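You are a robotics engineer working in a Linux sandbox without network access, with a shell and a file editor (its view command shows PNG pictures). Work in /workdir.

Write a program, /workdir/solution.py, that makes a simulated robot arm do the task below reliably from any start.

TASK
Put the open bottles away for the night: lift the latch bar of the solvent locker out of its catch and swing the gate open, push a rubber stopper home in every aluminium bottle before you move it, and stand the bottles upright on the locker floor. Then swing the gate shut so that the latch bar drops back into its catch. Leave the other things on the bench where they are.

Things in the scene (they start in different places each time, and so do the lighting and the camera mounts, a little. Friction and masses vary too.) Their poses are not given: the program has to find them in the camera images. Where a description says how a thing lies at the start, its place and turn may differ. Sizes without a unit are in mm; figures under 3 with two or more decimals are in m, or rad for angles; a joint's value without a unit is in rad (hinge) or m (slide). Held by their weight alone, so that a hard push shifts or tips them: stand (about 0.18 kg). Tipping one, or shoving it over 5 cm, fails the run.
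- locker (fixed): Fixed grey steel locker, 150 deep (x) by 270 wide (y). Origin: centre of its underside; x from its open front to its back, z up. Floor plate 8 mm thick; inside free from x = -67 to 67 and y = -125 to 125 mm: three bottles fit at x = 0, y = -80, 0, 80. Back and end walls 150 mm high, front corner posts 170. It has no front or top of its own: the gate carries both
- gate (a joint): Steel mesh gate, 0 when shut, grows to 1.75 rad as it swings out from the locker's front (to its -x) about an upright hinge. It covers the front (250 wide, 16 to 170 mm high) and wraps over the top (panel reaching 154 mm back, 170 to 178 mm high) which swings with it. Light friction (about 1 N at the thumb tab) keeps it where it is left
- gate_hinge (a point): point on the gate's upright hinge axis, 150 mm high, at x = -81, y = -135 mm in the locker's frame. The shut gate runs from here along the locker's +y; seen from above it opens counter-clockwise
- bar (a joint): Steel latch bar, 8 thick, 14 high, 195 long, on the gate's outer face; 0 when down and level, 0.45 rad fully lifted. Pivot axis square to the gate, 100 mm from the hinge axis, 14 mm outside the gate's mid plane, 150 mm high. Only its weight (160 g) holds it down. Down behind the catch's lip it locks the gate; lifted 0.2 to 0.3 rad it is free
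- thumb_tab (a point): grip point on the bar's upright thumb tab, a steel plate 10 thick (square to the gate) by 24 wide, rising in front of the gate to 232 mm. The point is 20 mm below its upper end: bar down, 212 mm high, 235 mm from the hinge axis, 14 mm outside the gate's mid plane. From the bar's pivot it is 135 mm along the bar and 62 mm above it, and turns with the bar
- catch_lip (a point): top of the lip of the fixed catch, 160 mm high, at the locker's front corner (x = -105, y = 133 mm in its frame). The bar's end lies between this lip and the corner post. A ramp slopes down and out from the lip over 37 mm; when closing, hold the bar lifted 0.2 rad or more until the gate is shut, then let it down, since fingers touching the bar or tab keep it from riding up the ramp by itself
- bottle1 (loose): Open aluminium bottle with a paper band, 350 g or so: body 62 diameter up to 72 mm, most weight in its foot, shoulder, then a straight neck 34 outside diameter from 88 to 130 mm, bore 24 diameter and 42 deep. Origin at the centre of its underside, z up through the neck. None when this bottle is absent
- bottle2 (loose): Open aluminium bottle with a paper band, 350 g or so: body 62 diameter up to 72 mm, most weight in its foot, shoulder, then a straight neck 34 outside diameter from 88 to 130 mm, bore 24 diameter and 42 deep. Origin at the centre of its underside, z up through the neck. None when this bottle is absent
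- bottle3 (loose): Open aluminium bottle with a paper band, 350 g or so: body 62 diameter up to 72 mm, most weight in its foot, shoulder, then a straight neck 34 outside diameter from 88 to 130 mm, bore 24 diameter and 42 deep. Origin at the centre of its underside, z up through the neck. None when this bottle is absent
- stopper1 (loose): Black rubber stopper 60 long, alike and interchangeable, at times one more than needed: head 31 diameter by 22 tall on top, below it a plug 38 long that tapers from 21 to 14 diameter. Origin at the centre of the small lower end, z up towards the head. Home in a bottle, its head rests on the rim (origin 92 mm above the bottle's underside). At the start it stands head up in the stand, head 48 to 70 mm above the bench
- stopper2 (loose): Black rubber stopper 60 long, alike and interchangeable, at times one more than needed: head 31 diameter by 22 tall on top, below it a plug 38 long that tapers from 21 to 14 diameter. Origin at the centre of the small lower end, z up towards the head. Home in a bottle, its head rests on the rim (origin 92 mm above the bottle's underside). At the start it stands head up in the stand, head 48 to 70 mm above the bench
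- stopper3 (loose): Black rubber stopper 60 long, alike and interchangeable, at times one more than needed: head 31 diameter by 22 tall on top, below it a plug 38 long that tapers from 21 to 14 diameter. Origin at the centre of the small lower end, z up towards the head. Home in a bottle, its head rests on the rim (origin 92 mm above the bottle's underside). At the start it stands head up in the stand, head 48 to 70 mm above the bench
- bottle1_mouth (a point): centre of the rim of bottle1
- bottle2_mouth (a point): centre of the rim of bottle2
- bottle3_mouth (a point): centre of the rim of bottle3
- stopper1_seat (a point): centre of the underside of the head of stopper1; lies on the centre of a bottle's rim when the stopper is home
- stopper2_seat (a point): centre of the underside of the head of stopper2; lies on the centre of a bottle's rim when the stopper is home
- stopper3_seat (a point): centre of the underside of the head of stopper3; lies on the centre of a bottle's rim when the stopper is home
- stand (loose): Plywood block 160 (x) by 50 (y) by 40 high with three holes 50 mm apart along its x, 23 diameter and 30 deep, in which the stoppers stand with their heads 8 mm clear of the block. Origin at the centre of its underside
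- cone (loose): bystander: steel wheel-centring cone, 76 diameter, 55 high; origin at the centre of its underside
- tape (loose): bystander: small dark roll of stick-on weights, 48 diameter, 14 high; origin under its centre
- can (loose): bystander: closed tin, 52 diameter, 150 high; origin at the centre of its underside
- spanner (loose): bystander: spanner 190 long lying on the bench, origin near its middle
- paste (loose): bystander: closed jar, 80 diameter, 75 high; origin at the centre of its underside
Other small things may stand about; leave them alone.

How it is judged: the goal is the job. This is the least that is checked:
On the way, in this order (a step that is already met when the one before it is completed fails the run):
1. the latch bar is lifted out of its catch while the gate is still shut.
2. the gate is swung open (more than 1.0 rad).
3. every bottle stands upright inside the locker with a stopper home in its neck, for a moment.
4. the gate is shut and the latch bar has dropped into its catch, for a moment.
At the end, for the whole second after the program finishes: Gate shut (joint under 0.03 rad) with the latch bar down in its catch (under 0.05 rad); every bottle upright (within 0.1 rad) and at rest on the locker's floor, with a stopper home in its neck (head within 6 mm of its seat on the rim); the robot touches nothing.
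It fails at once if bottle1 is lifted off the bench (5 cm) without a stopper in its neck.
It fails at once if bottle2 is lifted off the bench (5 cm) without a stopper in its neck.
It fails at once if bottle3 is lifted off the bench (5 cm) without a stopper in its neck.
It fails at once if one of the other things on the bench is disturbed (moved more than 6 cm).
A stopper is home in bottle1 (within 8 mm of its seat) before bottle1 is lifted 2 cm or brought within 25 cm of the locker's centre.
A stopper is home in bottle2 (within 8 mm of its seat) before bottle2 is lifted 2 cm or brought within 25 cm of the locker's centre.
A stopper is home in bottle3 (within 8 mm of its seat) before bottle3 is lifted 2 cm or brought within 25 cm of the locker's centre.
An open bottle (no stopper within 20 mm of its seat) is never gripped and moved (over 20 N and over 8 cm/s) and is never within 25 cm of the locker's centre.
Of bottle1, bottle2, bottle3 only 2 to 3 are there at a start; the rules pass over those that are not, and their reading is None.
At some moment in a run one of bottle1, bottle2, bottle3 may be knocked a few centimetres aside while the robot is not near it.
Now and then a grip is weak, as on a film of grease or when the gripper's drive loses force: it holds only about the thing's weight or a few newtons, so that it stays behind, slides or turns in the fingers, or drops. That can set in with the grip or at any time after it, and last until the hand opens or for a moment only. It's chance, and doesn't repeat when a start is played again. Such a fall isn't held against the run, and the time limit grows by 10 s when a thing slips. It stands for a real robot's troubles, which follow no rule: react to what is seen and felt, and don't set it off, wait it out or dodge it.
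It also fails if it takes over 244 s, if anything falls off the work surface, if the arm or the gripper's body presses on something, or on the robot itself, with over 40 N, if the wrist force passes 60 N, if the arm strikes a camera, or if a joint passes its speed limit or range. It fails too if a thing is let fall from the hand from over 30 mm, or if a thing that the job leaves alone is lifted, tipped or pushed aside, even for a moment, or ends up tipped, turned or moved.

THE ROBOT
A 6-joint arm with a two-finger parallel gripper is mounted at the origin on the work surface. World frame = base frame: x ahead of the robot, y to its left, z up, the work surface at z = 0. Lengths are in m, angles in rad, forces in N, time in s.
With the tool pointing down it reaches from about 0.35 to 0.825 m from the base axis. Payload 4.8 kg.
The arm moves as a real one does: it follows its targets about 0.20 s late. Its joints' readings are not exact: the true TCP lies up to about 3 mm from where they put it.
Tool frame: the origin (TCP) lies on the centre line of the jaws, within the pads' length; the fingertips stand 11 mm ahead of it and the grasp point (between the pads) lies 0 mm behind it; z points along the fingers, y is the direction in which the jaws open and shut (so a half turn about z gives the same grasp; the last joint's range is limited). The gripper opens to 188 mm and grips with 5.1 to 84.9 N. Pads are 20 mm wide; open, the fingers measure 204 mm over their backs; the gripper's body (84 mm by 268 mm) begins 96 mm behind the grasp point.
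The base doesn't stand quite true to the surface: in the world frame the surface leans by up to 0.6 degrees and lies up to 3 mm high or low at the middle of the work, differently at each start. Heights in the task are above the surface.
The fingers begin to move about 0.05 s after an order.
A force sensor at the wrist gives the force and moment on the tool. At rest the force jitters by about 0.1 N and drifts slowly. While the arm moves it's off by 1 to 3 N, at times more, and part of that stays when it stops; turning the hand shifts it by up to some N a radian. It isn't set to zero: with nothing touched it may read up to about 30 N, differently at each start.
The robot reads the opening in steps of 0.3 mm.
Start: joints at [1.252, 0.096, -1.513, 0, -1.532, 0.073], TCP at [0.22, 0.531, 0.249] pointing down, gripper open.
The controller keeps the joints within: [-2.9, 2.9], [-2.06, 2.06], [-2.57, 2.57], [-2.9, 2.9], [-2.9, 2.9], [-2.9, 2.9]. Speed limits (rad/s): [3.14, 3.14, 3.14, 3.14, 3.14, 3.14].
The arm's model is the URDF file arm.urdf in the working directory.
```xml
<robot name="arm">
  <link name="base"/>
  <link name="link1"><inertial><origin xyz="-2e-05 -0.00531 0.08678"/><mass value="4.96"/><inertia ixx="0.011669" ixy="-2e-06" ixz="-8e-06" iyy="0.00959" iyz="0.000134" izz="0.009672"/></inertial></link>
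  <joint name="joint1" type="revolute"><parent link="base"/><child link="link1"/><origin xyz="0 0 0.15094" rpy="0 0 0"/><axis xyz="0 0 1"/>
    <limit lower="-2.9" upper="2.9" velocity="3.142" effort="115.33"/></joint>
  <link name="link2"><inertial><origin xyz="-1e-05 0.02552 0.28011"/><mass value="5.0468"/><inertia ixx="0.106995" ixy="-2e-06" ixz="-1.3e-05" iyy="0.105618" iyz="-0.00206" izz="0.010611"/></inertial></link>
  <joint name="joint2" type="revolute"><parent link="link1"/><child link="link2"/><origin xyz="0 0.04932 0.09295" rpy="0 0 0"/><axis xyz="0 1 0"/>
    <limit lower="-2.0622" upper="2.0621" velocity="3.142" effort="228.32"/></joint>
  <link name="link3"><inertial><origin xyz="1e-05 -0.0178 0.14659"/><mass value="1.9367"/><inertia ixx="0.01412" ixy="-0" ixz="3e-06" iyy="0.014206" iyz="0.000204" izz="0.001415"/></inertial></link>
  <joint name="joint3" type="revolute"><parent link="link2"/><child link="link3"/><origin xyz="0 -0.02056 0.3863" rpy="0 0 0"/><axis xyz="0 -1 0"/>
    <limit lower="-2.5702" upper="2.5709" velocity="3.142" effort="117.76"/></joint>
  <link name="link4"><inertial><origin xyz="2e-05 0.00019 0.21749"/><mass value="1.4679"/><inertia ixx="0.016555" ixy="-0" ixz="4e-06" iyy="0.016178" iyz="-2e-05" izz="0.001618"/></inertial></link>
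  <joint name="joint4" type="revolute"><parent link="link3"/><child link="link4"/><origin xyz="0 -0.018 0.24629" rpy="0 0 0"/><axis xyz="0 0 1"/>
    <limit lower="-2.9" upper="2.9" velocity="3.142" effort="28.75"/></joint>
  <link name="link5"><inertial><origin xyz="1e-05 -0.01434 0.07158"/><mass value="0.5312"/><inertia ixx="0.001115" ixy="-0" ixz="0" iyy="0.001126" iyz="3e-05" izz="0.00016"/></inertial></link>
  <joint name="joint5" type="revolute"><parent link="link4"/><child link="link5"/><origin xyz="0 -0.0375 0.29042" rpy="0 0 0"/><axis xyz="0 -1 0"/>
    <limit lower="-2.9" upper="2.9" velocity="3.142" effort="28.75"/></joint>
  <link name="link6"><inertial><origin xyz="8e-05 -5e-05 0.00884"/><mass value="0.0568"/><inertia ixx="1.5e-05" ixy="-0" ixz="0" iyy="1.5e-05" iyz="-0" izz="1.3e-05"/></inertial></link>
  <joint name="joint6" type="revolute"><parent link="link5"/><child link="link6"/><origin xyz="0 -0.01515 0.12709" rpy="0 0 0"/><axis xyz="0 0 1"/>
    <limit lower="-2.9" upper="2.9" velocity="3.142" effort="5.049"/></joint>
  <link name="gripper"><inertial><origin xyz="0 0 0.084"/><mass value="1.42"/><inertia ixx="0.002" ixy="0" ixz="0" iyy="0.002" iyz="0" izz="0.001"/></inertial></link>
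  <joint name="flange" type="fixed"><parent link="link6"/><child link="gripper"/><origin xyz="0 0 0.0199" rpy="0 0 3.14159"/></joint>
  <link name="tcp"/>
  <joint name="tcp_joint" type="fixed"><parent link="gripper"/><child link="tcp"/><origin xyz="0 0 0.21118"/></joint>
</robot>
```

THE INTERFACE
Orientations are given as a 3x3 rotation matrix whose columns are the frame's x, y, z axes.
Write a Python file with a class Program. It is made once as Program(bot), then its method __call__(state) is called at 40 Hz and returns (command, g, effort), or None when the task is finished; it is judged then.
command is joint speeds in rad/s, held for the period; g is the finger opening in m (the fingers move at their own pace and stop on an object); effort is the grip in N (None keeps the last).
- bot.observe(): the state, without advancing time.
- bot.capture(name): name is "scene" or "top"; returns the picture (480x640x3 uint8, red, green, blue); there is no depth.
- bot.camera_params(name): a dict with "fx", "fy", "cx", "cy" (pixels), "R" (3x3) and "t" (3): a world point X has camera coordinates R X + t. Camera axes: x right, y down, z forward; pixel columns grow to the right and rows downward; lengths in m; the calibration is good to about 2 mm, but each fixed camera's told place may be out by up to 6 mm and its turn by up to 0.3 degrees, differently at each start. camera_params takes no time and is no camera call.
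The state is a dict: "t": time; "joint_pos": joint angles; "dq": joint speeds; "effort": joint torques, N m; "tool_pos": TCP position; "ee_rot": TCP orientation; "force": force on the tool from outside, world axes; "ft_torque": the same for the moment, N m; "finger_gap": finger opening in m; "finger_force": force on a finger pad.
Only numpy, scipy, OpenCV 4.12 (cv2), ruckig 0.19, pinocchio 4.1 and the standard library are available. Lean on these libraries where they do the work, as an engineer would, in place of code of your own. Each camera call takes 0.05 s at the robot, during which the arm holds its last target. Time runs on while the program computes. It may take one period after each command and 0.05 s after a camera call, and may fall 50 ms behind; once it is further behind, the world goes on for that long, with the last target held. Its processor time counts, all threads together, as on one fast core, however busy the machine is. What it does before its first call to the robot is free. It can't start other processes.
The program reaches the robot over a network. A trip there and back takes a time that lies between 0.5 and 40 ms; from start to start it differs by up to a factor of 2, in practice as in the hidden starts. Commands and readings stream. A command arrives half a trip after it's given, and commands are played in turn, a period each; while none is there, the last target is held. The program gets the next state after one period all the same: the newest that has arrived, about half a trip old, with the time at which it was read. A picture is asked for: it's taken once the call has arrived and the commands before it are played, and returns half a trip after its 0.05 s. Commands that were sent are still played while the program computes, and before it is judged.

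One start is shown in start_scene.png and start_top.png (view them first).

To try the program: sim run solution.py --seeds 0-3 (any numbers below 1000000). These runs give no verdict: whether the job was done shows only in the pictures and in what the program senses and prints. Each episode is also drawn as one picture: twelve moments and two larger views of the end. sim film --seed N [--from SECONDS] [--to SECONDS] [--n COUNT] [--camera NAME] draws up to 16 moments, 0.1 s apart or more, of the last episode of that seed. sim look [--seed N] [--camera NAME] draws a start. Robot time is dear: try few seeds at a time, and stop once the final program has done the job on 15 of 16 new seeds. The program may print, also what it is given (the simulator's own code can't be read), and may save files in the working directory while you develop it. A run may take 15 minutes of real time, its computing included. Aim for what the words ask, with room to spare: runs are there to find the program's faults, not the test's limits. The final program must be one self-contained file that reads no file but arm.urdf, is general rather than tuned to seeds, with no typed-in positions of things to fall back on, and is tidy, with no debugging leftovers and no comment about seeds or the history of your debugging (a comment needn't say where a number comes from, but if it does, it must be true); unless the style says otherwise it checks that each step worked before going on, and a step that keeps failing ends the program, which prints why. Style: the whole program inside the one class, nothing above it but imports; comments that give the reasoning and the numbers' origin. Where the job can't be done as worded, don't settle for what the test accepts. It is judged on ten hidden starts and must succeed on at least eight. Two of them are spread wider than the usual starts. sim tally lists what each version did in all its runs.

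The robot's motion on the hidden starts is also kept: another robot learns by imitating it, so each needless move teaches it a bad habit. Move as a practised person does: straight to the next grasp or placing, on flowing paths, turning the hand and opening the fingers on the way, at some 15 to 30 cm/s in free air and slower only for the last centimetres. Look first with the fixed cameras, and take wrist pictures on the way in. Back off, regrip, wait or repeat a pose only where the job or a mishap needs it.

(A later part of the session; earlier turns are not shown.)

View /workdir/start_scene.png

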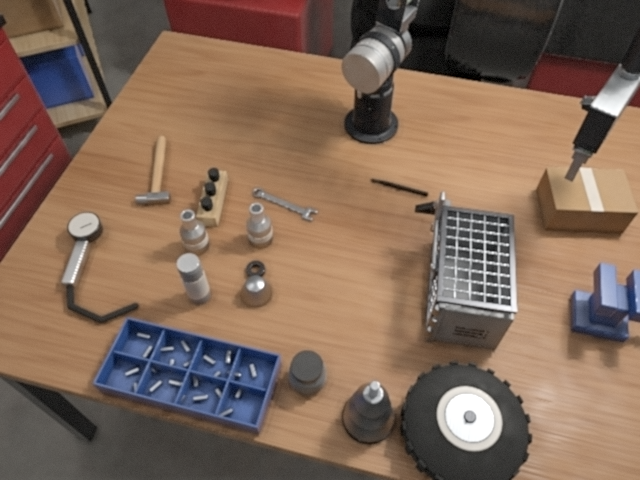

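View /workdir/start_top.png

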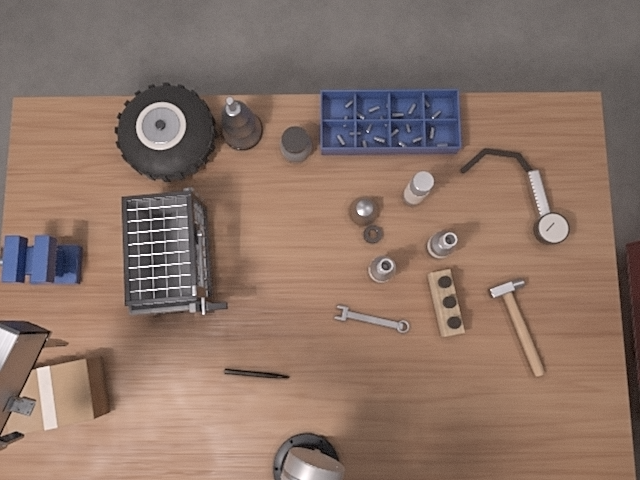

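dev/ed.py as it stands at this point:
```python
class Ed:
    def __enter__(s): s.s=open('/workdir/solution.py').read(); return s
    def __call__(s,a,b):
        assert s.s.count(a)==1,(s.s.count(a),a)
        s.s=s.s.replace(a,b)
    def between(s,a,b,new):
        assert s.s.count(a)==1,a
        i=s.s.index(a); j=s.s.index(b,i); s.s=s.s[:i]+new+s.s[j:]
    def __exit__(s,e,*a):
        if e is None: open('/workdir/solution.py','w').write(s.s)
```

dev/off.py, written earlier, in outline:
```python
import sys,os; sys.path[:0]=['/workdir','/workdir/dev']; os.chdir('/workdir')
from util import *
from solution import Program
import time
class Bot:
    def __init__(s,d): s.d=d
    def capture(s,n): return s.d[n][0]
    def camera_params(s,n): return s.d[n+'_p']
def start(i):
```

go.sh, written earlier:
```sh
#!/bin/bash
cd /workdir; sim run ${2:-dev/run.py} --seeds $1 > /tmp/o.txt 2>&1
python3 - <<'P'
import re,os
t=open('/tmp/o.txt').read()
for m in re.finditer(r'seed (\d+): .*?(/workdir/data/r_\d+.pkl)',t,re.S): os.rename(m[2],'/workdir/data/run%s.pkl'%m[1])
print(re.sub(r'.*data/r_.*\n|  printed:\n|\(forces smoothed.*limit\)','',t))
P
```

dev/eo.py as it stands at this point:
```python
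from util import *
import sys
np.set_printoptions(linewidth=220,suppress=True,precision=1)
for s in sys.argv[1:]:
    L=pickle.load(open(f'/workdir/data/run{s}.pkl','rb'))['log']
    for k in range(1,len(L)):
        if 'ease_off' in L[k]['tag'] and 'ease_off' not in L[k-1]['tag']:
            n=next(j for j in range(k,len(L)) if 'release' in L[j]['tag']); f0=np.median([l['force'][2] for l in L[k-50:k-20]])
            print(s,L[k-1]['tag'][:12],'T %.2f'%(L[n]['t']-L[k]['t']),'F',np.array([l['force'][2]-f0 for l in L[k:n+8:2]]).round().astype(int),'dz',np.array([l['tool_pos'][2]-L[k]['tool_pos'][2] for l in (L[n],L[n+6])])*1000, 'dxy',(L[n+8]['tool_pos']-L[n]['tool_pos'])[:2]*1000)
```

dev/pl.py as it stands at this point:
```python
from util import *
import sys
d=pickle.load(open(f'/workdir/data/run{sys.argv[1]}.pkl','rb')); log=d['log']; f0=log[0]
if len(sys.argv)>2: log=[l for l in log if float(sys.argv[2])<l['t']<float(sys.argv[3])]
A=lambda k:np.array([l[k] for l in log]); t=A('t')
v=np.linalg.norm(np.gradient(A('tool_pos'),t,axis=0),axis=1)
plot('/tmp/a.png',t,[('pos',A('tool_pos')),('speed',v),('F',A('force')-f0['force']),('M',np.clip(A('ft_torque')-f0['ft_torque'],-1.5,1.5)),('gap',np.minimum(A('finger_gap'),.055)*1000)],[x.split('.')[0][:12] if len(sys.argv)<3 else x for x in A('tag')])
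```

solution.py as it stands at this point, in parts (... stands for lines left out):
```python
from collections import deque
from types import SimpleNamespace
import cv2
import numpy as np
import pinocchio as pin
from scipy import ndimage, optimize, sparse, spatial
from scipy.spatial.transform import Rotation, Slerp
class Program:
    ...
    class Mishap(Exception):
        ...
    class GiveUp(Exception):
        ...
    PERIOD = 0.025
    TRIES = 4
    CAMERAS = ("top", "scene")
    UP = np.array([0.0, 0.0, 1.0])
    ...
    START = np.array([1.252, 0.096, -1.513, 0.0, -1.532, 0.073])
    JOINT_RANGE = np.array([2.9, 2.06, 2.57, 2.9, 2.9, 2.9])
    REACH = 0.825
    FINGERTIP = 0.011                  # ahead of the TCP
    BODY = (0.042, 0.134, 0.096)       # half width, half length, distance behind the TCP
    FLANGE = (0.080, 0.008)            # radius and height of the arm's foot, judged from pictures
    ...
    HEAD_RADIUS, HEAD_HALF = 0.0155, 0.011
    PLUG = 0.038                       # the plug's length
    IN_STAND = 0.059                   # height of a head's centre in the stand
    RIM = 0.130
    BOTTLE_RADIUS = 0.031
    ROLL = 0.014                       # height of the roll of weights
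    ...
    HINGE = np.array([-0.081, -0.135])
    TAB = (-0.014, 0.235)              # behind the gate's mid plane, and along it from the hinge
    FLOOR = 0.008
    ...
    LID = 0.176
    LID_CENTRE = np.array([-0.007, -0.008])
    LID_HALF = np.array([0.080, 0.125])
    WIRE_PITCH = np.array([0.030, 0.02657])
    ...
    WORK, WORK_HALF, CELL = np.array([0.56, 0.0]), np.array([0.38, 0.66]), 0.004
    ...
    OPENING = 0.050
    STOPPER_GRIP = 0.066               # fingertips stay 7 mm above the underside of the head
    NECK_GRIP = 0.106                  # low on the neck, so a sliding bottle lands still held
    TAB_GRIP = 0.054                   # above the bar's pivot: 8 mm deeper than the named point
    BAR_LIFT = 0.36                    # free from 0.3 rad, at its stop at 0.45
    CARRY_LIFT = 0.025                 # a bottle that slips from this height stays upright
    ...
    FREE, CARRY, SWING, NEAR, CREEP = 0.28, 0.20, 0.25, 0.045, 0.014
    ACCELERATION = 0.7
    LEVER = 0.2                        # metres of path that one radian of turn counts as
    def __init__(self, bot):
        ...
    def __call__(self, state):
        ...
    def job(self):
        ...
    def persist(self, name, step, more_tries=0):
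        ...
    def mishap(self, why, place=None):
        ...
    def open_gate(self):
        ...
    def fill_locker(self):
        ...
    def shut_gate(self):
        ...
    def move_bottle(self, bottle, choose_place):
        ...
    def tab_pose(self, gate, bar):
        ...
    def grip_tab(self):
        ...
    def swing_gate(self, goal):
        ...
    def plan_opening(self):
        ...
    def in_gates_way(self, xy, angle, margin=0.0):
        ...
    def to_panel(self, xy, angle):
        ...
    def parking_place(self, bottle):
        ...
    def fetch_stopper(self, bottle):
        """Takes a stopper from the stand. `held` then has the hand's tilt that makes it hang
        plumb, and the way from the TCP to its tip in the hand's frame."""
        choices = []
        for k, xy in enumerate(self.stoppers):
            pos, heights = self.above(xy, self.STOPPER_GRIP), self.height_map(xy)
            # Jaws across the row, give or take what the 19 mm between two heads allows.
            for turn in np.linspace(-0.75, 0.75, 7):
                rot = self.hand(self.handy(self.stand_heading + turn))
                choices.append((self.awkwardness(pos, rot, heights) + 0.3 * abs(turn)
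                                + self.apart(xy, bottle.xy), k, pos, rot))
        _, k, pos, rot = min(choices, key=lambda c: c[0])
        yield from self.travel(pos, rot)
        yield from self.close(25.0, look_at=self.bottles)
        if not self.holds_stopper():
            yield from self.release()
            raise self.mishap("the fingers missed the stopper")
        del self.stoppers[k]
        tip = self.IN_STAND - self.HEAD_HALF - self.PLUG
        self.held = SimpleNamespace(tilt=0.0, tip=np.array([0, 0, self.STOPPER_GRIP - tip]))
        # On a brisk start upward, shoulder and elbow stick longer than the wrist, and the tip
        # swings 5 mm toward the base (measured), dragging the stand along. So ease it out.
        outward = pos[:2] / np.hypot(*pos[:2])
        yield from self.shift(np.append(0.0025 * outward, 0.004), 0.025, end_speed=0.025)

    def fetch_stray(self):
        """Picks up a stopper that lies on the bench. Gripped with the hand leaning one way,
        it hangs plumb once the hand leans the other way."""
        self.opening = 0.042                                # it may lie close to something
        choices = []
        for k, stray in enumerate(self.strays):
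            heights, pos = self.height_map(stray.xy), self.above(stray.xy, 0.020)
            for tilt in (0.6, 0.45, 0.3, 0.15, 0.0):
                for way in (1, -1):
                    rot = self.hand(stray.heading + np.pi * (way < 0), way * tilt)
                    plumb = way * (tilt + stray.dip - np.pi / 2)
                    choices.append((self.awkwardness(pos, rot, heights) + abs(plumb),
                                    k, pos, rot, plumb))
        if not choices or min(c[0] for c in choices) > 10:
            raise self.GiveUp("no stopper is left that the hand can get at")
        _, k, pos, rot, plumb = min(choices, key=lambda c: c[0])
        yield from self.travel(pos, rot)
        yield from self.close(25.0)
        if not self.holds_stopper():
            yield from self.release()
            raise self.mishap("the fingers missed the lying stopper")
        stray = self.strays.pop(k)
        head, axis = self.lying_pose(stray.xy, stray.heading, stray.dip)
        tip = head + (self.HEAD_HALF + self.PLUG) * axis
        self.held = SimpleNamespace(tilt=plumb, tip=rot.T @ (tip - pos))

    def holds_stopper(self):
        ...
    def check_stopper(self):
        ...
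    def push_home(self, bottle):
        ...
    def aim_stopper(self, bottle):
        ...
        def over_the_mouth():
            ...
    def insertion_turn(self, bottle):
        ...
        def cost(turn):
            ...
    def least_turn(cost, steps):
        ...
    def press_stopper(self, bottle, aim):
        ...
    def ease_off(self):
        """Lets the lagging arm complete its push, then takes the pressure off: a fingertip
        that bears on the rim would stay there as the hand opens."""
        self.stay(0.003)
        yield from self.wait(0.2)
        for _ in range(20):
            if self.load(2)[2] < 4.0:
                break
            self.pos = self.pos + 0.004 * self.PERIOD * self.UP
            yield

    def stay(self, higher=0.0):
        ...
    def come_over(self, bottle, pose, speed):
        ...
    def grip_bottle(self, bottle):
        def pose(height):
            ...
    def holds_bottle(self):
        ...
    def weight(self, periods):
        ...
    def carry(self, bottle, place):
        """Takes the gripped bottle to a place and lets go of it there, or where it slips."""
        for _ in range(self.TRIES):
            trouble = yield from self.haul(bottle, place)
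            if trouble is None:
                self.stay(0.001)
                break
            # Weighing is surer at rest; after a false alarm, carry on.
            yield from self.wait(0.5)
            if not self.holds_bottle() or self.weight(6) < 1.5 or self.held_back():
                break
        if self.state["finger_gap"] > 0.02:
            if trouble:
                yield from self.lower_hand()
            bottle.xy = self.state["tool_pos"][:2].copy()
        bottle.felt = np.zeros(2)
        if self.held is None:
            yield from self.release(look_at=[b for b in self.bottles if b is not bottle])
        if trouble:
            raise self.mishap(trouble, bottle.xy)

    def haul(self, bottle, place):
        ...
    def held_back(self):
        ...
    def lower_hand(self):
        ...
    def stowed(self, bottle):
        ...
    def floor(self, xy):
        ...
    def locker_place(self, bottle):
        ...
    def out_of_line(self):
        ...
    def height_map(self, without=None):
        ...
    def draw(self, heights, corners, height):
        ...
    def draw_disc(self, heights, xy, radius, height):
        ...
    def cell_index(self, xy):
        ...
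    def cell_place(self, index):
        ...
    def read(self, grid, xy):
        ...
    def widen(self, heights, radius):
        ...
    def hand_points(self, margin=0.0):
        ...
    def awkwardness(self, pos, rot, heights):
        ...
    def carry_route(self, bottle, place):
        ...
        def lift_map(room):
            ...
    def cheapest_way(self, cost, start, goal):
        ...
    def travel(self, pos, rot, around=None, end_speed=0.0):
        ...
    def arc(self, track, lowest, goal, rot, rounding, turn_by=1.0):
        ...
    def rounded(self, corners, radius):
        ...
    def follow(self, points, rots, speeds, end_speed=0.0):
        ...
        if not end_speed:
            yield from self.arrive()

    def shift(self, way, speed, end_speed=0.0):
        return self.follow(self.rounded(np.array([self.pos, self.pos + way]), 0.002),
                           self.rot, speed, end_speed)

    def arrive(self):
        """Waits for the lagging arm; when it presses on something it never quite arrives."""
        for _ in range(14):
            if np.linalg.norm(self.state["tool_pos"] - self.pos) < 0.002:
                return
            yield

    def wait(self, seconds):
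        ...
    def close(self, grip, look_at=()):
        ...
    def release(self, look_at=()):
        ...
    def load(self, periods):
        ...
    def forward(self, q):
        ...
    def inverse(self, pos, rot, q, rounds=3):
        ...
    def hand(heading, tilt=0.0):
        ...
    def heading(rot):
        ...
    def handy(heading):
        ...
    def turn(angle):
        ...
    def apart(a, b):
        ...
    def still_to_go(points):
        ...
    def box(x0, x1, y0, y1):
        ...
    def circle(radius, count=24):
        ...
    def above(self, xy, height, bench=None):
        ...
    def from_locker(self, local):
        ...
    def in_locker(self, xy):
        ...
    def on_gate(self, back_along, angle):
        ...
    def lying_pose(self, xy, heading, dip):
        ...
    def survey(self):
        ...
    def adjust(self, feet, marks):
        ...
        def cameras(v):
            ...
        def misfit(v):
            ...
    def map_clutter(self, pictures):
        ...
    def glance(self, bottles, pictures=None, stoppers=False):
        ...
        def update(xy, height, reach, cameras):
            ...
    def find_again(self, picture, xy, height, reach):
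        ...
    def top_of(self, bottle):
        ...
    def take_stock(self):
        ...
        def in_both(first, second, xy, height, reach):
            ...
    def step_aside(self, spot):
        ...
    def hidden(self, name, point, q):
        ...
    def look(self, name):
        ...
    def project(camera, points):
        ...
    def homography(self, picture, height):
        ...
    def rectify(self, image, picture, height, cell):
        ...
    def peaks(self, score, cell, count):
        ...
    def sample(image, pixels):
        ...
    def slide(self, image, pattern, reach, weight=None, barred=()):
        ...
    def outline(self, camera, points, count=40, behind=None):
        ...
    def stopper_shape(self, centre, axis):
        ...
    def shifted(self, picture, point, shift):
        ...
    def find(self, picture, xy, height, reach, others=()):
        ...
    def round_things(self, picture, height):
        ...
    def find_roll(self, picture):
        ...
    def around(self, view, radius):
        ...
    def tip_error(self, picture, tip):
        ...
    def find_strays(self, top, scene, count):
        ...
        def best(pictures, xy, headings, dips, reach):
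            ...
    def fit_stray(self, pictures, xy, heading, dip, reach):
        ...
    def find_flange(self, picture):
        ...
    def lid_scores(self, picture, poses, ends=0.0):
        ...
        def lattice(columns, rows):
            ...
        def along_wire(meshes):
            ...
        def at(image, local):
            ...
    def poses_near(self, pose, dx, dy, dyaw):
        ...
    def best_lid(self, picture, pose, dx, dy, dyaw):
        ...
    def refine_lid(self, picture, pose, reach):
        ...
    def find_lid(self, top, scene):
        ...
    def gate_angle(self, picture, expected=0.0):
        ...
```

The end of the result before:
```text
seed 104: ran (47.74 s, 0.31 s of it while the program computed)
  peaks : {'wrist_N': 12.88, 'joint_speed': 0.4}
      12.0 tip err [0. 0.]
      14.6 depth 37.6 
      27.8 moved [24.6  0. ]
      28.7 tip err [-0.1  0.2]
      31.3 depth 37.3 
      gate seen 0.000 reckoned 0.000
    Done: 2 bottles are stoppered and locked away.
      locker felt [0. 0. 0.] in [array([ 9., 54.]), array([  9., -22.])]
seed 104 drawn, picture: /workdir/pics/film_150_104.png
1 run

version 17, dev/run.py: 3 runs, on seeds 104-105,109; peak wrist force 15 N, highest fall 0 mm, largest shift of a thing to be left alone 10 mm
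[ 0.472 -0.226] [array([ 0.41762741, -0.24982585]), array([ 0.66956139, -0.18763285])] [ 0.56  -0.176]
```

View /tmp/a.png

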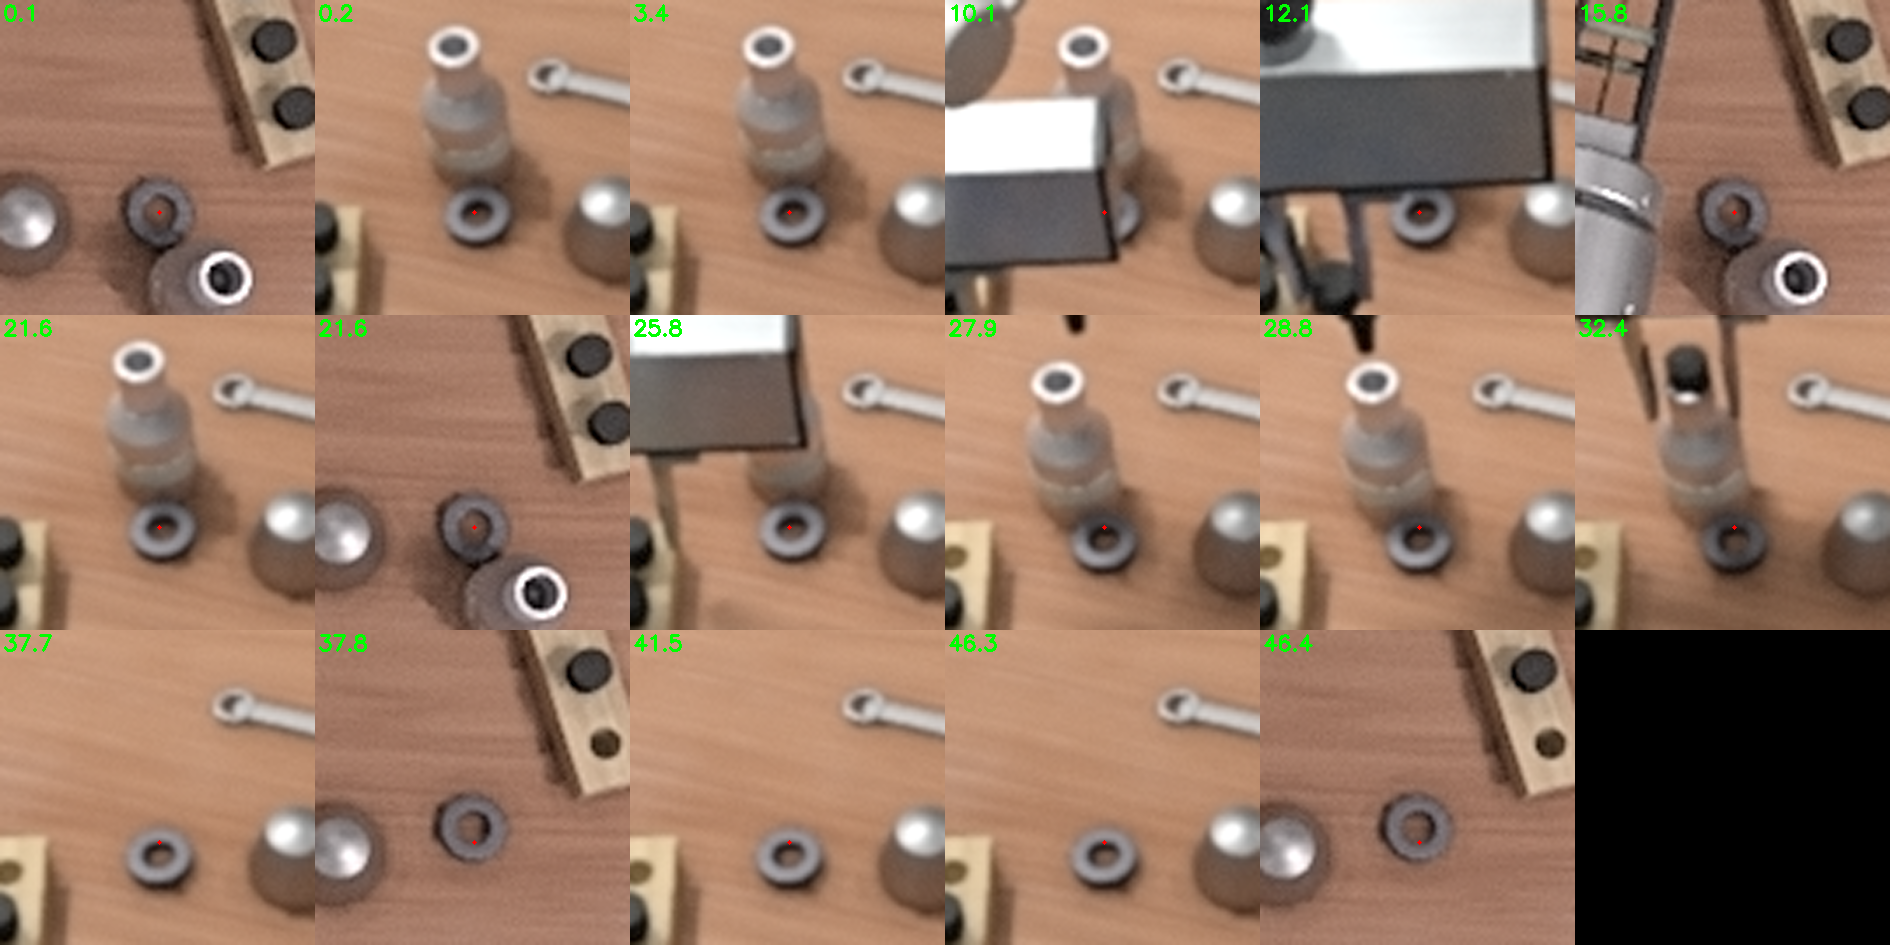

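```bash
cd /workdir/dev && python3 - <<'E'
from ed import Ed
with Ed() as rep:
    rep.between('        # On a brisk start upward','    def fetch_stray','''        yield from self.lift_off()

''')
    rep('''    def arrive(self):''','''    def lift_off(self):
        """The first 4 mm of a lift. On a brisk start, shoulder and elbow stick longer than the
        wrist, and the hand swings 5 mm toward the base (measured), dragging things along."""
        outward = self.pos[:2] / np.hypot(*self.pos[:2])
        return self.shift(np.append(0.0025 * outward, 0.004), 0.025, end_speed=0.025)

    def arrive(self):''')
    rep('''where it slips."""
''','''where it slips."""
        yield from self.lift_off()
''')
    rep('self.stay(0.003)','self.stay(0.005)')
E
cat > bar.py <<'E'
from off import *
T=[]
for s in sys.argv[1:]:
    d=pickle.load(open(f'/workdir/data/run{s}.pkl','rb')); P=[p[3] for p in d['pics'] if p[0]=='scene']; L=d['locker']
    u=Program.project(d['cams']['scene'],np.r_[L[:2]+Program.turn(L[2])@(-.095,.08),.18]).astype(int)
    a,b=[x[u[1]-35:u[1]+35,u[0]-35:u[0]+35] for x in (P[0],P[-1])]; g=[cv2.cvtColor(x,cv2.COLOR_RGB2GRAY) for x in(a,b)]
    T.append(cv2.resize(np.vstack([a,b,np.dstack([g[0],g[1],g[1]])]),None,fx=4.4,fy=4.4,interpolation=cv2.INTER_CUBIC))
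save('/tmp/a.png',np.hstack(T))
E
./go.sh 75;  python3 eo.py 75; python3 bar.py 75 104 105 109 64 36; sim tally | tail -2 | head -1
```

View /tmp/a.png

```text
seed 75: ran (66.76 s, 0.73 s of it while the program computed)
  peaks : {'wrist_N': 12.49, 'joint_speed': 0.41}
    11.3 s, filling the locker: the stopper slipped out of the fingers
      gate seen 1.346 reckoned 1.343
      stock [(array([ 0.6062, -0.2902]), False), (array([ 0.4659, -0.2028]), False), (array([ 0.6735, -0.1167]), False)] 3 []
      18.3 tip err [0. 0.]
      20.3 depth 32.2 
      34.0 tip err [0. 0.]
      36.3 depth 37.7 
      48.4 moved [ 0.4 24.   0. ]
      48.4 tip err [0. 0.]
      50.7 depth 37.9 off [-0.1 -1.7]
      gate seen 0.000 reckoned 0.000
    Done: 3 bottles are stoppered and locked away.
      locker felt [0. 0. 0.] in [array([ 9., 55.]), array([ 28., -18.]), array([  9., -80.])]
seed 75 drawn, picture: /workdir/pics/film_151_75.png
1 run

75 press_stoppe T 0.38 F [ 9 12 13 13 11  8  6  4  2  0  0  0] dz [0.1 0.9] dxy [-1.1  0.1]
75 press_stoppe T 0.38 F [ 5  8  9 10  9  7  5  4  2  0  0  1] dz [0.  0.8] dxy [-1.   0.4]
75 press_stoppe T 0.35 F [ 7 10 11 11 10  8  6  5  3  1  0] dz [0.1 0.3] dxy [-1.6  0.2]
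version 17, dev/run.py: 4 runs, on seeds 75,104-105,109; peak wrist force 15 N, highest fall 0 mm, largest shift of a thing to be left alone 10 mm
```

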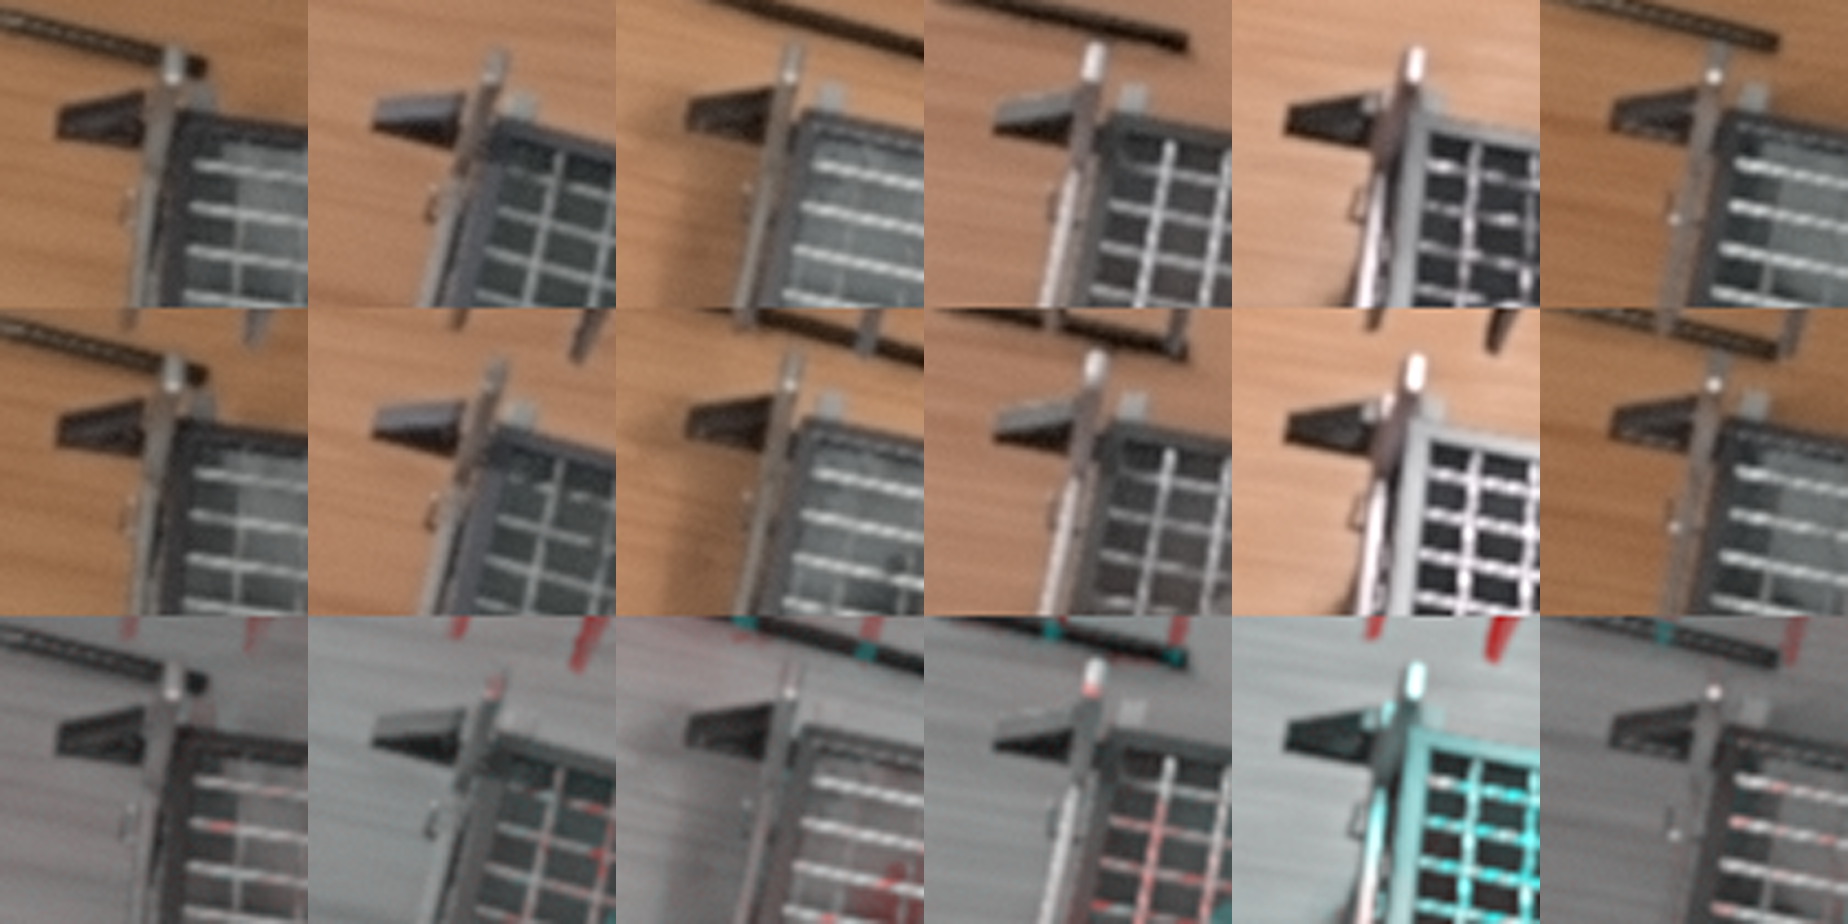

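```bash
cd /workdir/dev && cat > pr.py <<'E'
from off import *
np.set_printoptions(precision=1,linewidth=230)
T=[]
for s,t in ((75,20.3),(109,52.7)):
    d=pickle.load(open(f'/workdir/data/run{s}.pkl','rb')); L=[l for l in d['log'] if t-1.6<l['t']<t+.5][::2]; f0=np.median([np.r_[l['force'],l['ft_torque']] for l in L[:6]],0)
    print(s); print('z',np.array([l['tool_pos'][2]*1000 for l in L])); print('Fz',np.array([l['force'][2]-f0[2] for l in L])); print('Mx',np.array([l['ft_torque'][0]-f0[3] for l in L])*5); print('My',np.array([l['ft_torque'][1]-f0[4] for l in L])*5); print('gap',np.array([l['finger_gap']*1000 for l in L]))
    for n,tag,st,im in d['pics']:
        if n=='scene' and (t-3<st['t']<t+1.5 or s==75 and 33<st['t']<38):
            u=Program.project(d['cams'][n],st['tool_pos']).astype(int); T.append(cv2.resize(im[u[1]-20:u[1]+40,u[0]-25:u[0]+25],None,fx=6,fy=6,interpolation=cv2.INTER_CUBIC))
save('/tmp/a.png',np.hstack(T))
E
python3 pr.py
```

View /tmp/a.png

```text
75
z [203.1 200.9 198.6 196.3 194.1 191.9 189.6 187.4 185.1 182.9 180.7 178.4 176.2 173.9 171.7 169.4 167.2 165.  162.7 160.5 158.3 156.1 154.1 152.9 152.8 152.8 152.7 152.7 152.8 152.8 152.9 152.9 153.  153.1 153.4 154.  154.6 155.1
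 155.3 155.3 155.3 155.4]
Fz [ 0.2 -0.   0.3 -0.3  0.  -0.1 -0.2 -0.2 -0.9 -0.6 -0.4 -0.7 -0.6 -0.5 -0.3  0.3  0.7  0.2 -0.1 -0.3 -0.7 -0.2 -0.6  3.5  8.9 11.3 12.6 12.8 10.8  7.3  5.3  3.6  1.3 -0.1 -0.3  0.1  0.2  0.1  0.4  0.5 -0.1  0.2]
Mx [ 0.  -0.   0.  -0.   0.  -0.  -0.1 -0.  -0.  -0.   0.   0.  -0.1  0.  -0.2  0.  -0.  -0.   0.1 -0.   0.  -0.   0.1  0.7  1.2  1.6  1.5  1.6  1.4  1.   0.9  0.4  0.2  0.1 -0.1  0.1  0.1 -0.1 -0.  -0.  -0.1 -0. ]
My [ 0.  -0.  -0.   0.1  0.  -0.   0.  -0.   0.  -0.   0.   0.  -0.  -0.   0.   0.  -0.  -0.   0.  -0.   0.   0.  -0.   0.2  0.1  0.  -0.  -0.2 -0.3 -0.2 -0.2 -1.3 -1.4 -0.9  0.2 -0.  -0.1 -0.  -0.1 -0.  -0.   0.1]
gap [30.3 30.3 30.3 30.3 30.3 30.3 30.3 30.3 30.6 31.  29.9 29.9 29.9 29.9 29.9 29.9 29.9 29.9 29.9 29.9 29.9 29.9 29.9 29.9 29.9 29.9 29.9 29.9 29.9 29.9 29.9 29.9 29.9 29.9 33.7 42.7 47.5 49.2 49.5 49.9 49.9 49.9]
109
z [188.6 186.3 184.1 181.8 179.6 177.3 175.1 172.8 170.6 168.4 166.2 164.  161.7 159.5 157.3 155.2 153.2 151.6 150.2 149.1 149.1 149.  148.8 148.8 148.8 148.8 148.8 148.8 148.8 148.9 148.9 148.9 149.1 149.2 149.2 149.4 149.9 150.4
 150.7 150.7 150.6 150.7]
Fz [-0.2  0.2  0.5  0.2 -0.2 -0.4 -0.3  0.2 -0.3  0.4 -0.7 -0.1 -0.3 -0.8  0.1 -0.6 -0.   0.   0.3  4.6  6.   8.5 10.1  8.5  8.4  8.3  8.5  8.5  7.7  6.2  5.5  4.   2.4  2.   0.3 -0.5  0.1  0.2 -0.2  0.1 -0.2 -0. ]
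Mx [ 0.  -0.   0.  -0.  -0.   0.  -0.   0.  -0.   0.3  0.7  0.7  0.8  0.8  0.8  0.7  0.7  0.7  0.7  1.4  1.5  1.3  1.1 -1.4 -0.  -0.2  0.2 -0.1 -0.4 -0.4 -0.7 -1.3 -1.2 -0.7  0.1 -0.   0.   0.   0.   0.  -0.   0.1]
My [ 0.   0.   0.  -0.  -0.  -0.  -0.  -0.  -0.  -0.1 -0.2 -0.3 -0.3 -0.4 -0.4 -0.4 -0.4 -0.5 -0.4 -1.2 -0.6 -0.5 -0.7  0.7 -0.1 -0.2 -0.3 -0.2 -0.6 -0.9 -1.1 -1.5 -1.5 -1.2  0.1  0.1 -0.  -0.1 -0.1 -0.1 -0.1  0.2]
gap [30.6 30.6 30.6 30.6 30.6 30.6 30.6 30.6 30.6 30.6 30.6 30.6 30.6 30.6 30.6 30.6 30.6 30.6 30.6 30.6 30.6 30.6 30.6 30.6 30.6 30.6 30.6 30.6 30.6 30.6 30.6 30.6 30.6 30.6 33.4 42.  47.1 48.8 49.5 49.9 49.9 49.9]
```

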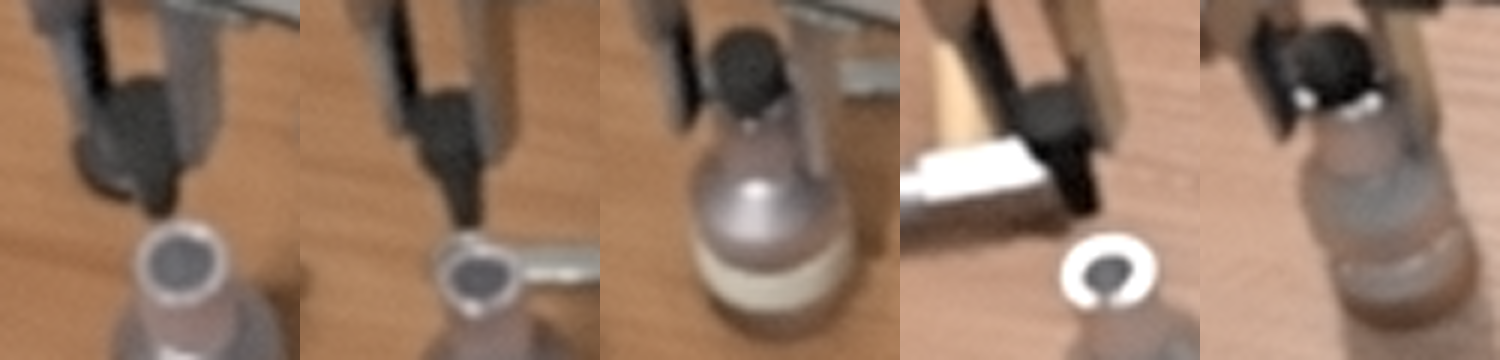

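```bash
cd /workdir && awk 'length>100' solution.py; python3 - <<'E'
import ast,re
s=open('solution.py').read(); t=ast.parse(s); c=[n for n in t.body if isinstance(n,ast.ClassDef)][0]
print([type(n).__name__ for n in t.body])
names=[n.name for n in c.body if isinstance(n,(ast.FunctionDef,ast.ClassDef))]+[x.id for n in c.body if isinstance(n,ast.Assign) for x in ast.walk(n.targets[0]) if isinstance(x,ast.Name)]
print('unused',[n for n in names if not re.search(r'self\.'+n+r'\b',s)]); print(len(s.splitlines()))
print(sorted(set(re.findall(r'self\.(\w+)',s))-set(names)))
E
sed -n 105,180p solution.py; grep -n -i "seed\|debug\|dbg\|todo" solution.py; sed -n '/def press_stopper/,/def stowed/p' solution.py
```

```text
['ImportFrom', 'ImportFrom', 'Import', 'Import', 'Import', 'ImportFrom', 'ImportFrom', 'ClassDef']
unused ['__init__', '__call__']
1426
['bench', 'bot', 'bottles', 'cameras', 'clutter', 'data', 'doubt', 'first_top', 'gate', 'grip', 'held', 'holes', 'locker', 'locker_seen', 'model', 'opening', 'pos', 'q', 'rot', 'speed', 'stand_heading', 'state', 'steps', 'stoppers', 'strays', 'tcp', 'told', 'wrenches', 'zero']
        try:
            next(self.steps)
        except StopIteration:
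            print(f"Done: {len(self.bottles)} bottles are stoppered and locked away.")
            return None
        except self.GiveUp as why:
            print(f"Giving up: {why}")
            return None
        speeds = (self.inverse(self.pos, self.rot, self.q) - self.q) / self.PERIOD
        speeds /= max(1.0, np.abs(speeds).max() / 2.4)      # the limit is 3.14 rad/s
        self.q = self.q + speeds * self.PERIOD
        return speeds, self.opening, self.grip

    # ------------------------------------------------------------------ the job

    def job(self):
        self.survey()
        yield from self.persist("opening the gate", self.open_gate)
        yield from self.persist("filling the locker", self.fill_locker, len(self.bottles))
        yield from self.persist("shutting the gate", self.shut_gate)

    def persist(self, name, step, more_tries=0):
        """Runs a step until it works. Steps go on from where things stand."""
        for _ in range(self.TRIES + more_tries):
            try:
                if self.doubt is not None:
                    yield from self.take_stock()
                if self.held is not None:
                    # Every step needs the hand free: the nearest open bottle gets the stopper.
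                    yield from self.push_home(min(
                        self.bottles, key=lambda b: (b.stoppered, self.apart(b.xy, self.pos))))
                return (yield from step())
            except self.Mishap as why:
                print(f"{self.state['t']:.1f} s, {name}: {why}")
        raise self.GiveUp(f"{name} keeps failing")

    def mishap(self, why, place=None):
        """A mishap after which things near a place, or the hand, may not be as they were."""
        self.doubt = np.array(self.state["tool_pos"][:2] if place is None else place)
        return self.Mishap(why)

    def open_gate(self):
        angle, in_the_way = self.plan_opening()
        for bottle in in_the_way:
            yield from self.move_bottle(bottle, self.parking_place)
        yield from self.grip_tab()
        self.glance(self.bottles)
        angle, in_the_way = self.plan_opening()
        if in_the_way:
            yield from self.release()
            raise self.Mishap("a bottle has got into the gate's way")
        yield from self.swing_gate(angle)

    def fill_locker(self):
        while waiting := [b for b in self.bottles if not self.stowed(b)]:
            # Nearest first, so that each bottle clears the way for the next, or makes room
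            # around a fallen stopper that will be needed.
            needed = self.strays and sum(not b.stoppered for b in waiting) > len(self.stoppers)
            centre = self.strays[0].xy if needed else self.locker
            bottle = min(waiting, key=lambda b: (not b.stoppered, self.apart(b.xy, centre)))
            if self.locker_place(bottle) is None:
                bottle = self.out_of_line()
            yield from self.move_bottle(bottle, self.locker_place)

    def shut_gate(self):
        yield from self.fill_locker()                       # only has work after a knock
        yield from self.grip_tab()
        if self.gate > 1.1:
            self.glance(self.bottles)
            if not all(map(self.stowed, self.bottles)):
                yield from self.release()
                raise self.mishap("a bottle is not where it was put")
        # 3 mm past shut, which the arm's give turns into a light push on the gate's stop.
        yield from self.swing_gate(-0.012)
        yield from self.shift(0.07 * self.UP, self.FREE)
        yield from self.arrive()
    def press_stopper(self, bottle, aim):
        """Goes on down until the stopper resists. Returns how far the tip got into the neck."""
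        rim, to_tip = self.above(bottle.xy, self.RIM)[2], self.rot @ self.held.tip
        # The path ends well past the seat: a stopper may slide until the fingertips land.
        corners = np.array([(*aim, rim + 0.012), (*aim, rim - self.PLUG - 0.013)]) - to_tip
        points = self.rounded(np.vstack([self.pos, corners]), 0.003)
        speeds = np.interp(self.still_to_go(points), (0.014, 0.020), (self.CREEP, self.NEAR))
        for _ in self.follow(points, self.rot, speeds):
            self.check_stopper()
            if self.load(3)[2] > 4.5:
                break
            yield
        else:
            raise self.mishap("the stopper met no bottle")
        depth = rim - (self.state["tool_pos"] + to_tip)[2]
        yield from self.ease_off()
        return depth

    def ease_off(self):
        """Lets the lagging arm complete its push, then takes the pressure off: a fingertip
        that bears on the rim would stay there as the hand opens."""
        self.stay(0.005)
        yield from self.wait(0.2)
        for _ in range(20):
            if self.load(2)[2] < 4.0:
                break
            self.pos = self.pos + 0.004 * self.PERIOD * self.UP
            yield

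    def stay(self, higher=0.0):
        """Takes the target, which runs ahead of the arm, back to the arm's own height."""
        self.pos = np.append(self.pos[:2], self.state["tool_pos"][2] + higher)

    # ------------------------------------------------------------------ bottles

    def come_over(self, bottle, pose, speed):
        """Flies to `pose()` and, still sinking, looks whether the bottle has been knocked
        meanwhile. Returns the picture and where the TCP was for it."""
        for _ in range(self.TRIES):
            expected = bottle.xy.copy()
            yield from self.travel(*pose(), end_speed=speed)
            picture = self.look("scene")
            # The picture is 0.05 s older than the reading that comes with it.
            before, after = self.state, self.bot.observe()
            share = 0.05 / max(after["t"] - before["t"], 0.05)
            self.glance(self.bottles, {"scene": picture})
            if self.apart(bottle.xy, expected) < 0.008:
                return picture, share * before["tool_pos"] + (1 - share) * after["tool_pos"]
        raise self.mishap("the bottle does not stay where it was seen")

    def grip_bottle(self, bottle):
        def pose(height):
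            neck = self.above(bottle.xy + bottle.felt, self.NECK_GRIP + self.floor(bottle.xy))
            heights, now = self.height_map(bottle), self.heading(self.rot)
            turn = self.least_turn(lambda t: self.awkwardness(neck, self.hand(now + t), heights), 9)
            return neck + height * self.UP, self.hand(now + turn)

        # Straight after the stopper the fingers are on both sides of it already.
        if self.apart(self.pos, bottle.xy) > 0.012 or self.pos[2] > 0.18:
            yield from self.come_over(bottle, lambda: pose(0.085), 0.08)
        yield from self.travel(*pose(0.0), around=bottle)
        yield from self.close(22.0, look_at=[b for b in self.bottles if b is not bottle])
        if not self.holds_bottle():
            yield from self.release()
            raise self.mishap("the fingers missed the bottle's neck")

    def holds_bottle(self):
        # The neck has flats and reads 32 to 34 mm; the stopper's head reads 31.
        return 0.0316 < self.state["finger_gap"] < 0.038

    def weight(self, periods):
        """What hangs on the hand: a bottle reads 2.4 to 5 N, and 1.3 at worst while moving."""
        return -self.load(periods)[2]

    def carry(self, bottle, place):
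        """Takes the gripped bottle to a place and lets go of it there, or where it slips."""
        yield from self.lift_off()
        for _ in range(self.TRIES):
            trouble = yield from self.haul(bottle, place)
            if trouble is None:
                self.stay(0.001)
                break
            # Weighing is surer at rest; after a false alarm, carry on.
            yield from self.wait(0.5)
            if not self.holds_bottle() or self.weight(6) < 1.5 or self.held_back():
                break
        if self.state["finger_gap"] > 0.02:
            if trouble:
                yield from self.lower_hand()
            bottle.xy = self.state["tool_pos"][:2].copy()
        bottle.felt = np.zeros(2)
        if self.held is None:
            yield from self.release(look_at=[b for b in self.bottles if b is not bottle])
        if trouble:
            raise self.mishap(trouble, bottle.xy)

    def haul(self, bottle, place):
        """Carries the bottle low over the bench, round what stands there, and sets it down.
        Returns what went wrong, if anything."""
        track, lifts = self.carry_route(bottle, place)
        # The path ends 10 mm below the floor; the touch ends it before.
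        goal = self.above(place, self.NECK_GRIP + self.floor(place) - 0.010)
        # Jaws along the locker's depth: the hand is then slim where the way in is narrow.
        heading = self.heading(self.rot)
        if self.floor(place):
            heading += self.handy(self.locker[2] + np.pi / 2 - heading)
        levels = self.above(track, self.NECK_GRIP + lifts)[:, 2]
        points, rots = self.arc(track, levels, goal, self.hand(heading), 0.008, turn_by=0.6)
        speeds = np.interp(self.still_to_go(points), (0.013, 0.024, 0.05, 0.2),
                           (self.CREEP, self.NEAR, 0.14, self.CARRY))
        aloft = 0
        for _ in self.follow(points, rots, speeds):
            tcp = self.state["tool_pos"]
            landing = self.apart(tcp, goal) < 0.006
            lifted = tcp[2] > self.above(tcp, self.NECK_GRIP + self.floor(tcp) + 0.008)[2]
            aloft = aloft + 1 if lifted and not landing else 0
            if self.weight(6) > 1.5:
                bottle.xy = tcp[:2].copy()
            if not self.holds_bottle():
                return "the bottle slipped out of the fingers"
            if landing and self.weight(3) < -1.0:
                return None if tcp[2] < goal[2] + 0.018 else "the bottle landed too soon"
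            if (aloft > 10 and (self.weight(10) < 0.8 or self.held_back())
                    or np.linalg.norm(self.load(2)[:3]) > 15):
                return "the bottle has slid down or run into something"
            yield
        return "the bottle found nothing to stand on"

    def held_back(self):
        # The moment tells side forces better than the force does: 0.9 N m is about 3 N.
        return np.hypot(*self.load(8)[3:5]) > 0.9

    def lower_hand(self):
        """After a slip, lowers the hand until what it still holds stands on something."""
        for _ in self.shift(self.above(self.pos, self.NECK_GRIP - 0.006) - self.pos, 0.03):
            if self.weight(3) < -3.0:
                return self.stay(0.001)
            yield
        if self.holds_stopper() and not self.holds_bottle():
            # The bottle has gone and left its stopper between the fingertips.
            self.held = SimpleNamespace(tilt=0.0, tip=(self.HEAD_HALF + self.PLUG) * self.UP)

    def stowed(self, bottle):
```

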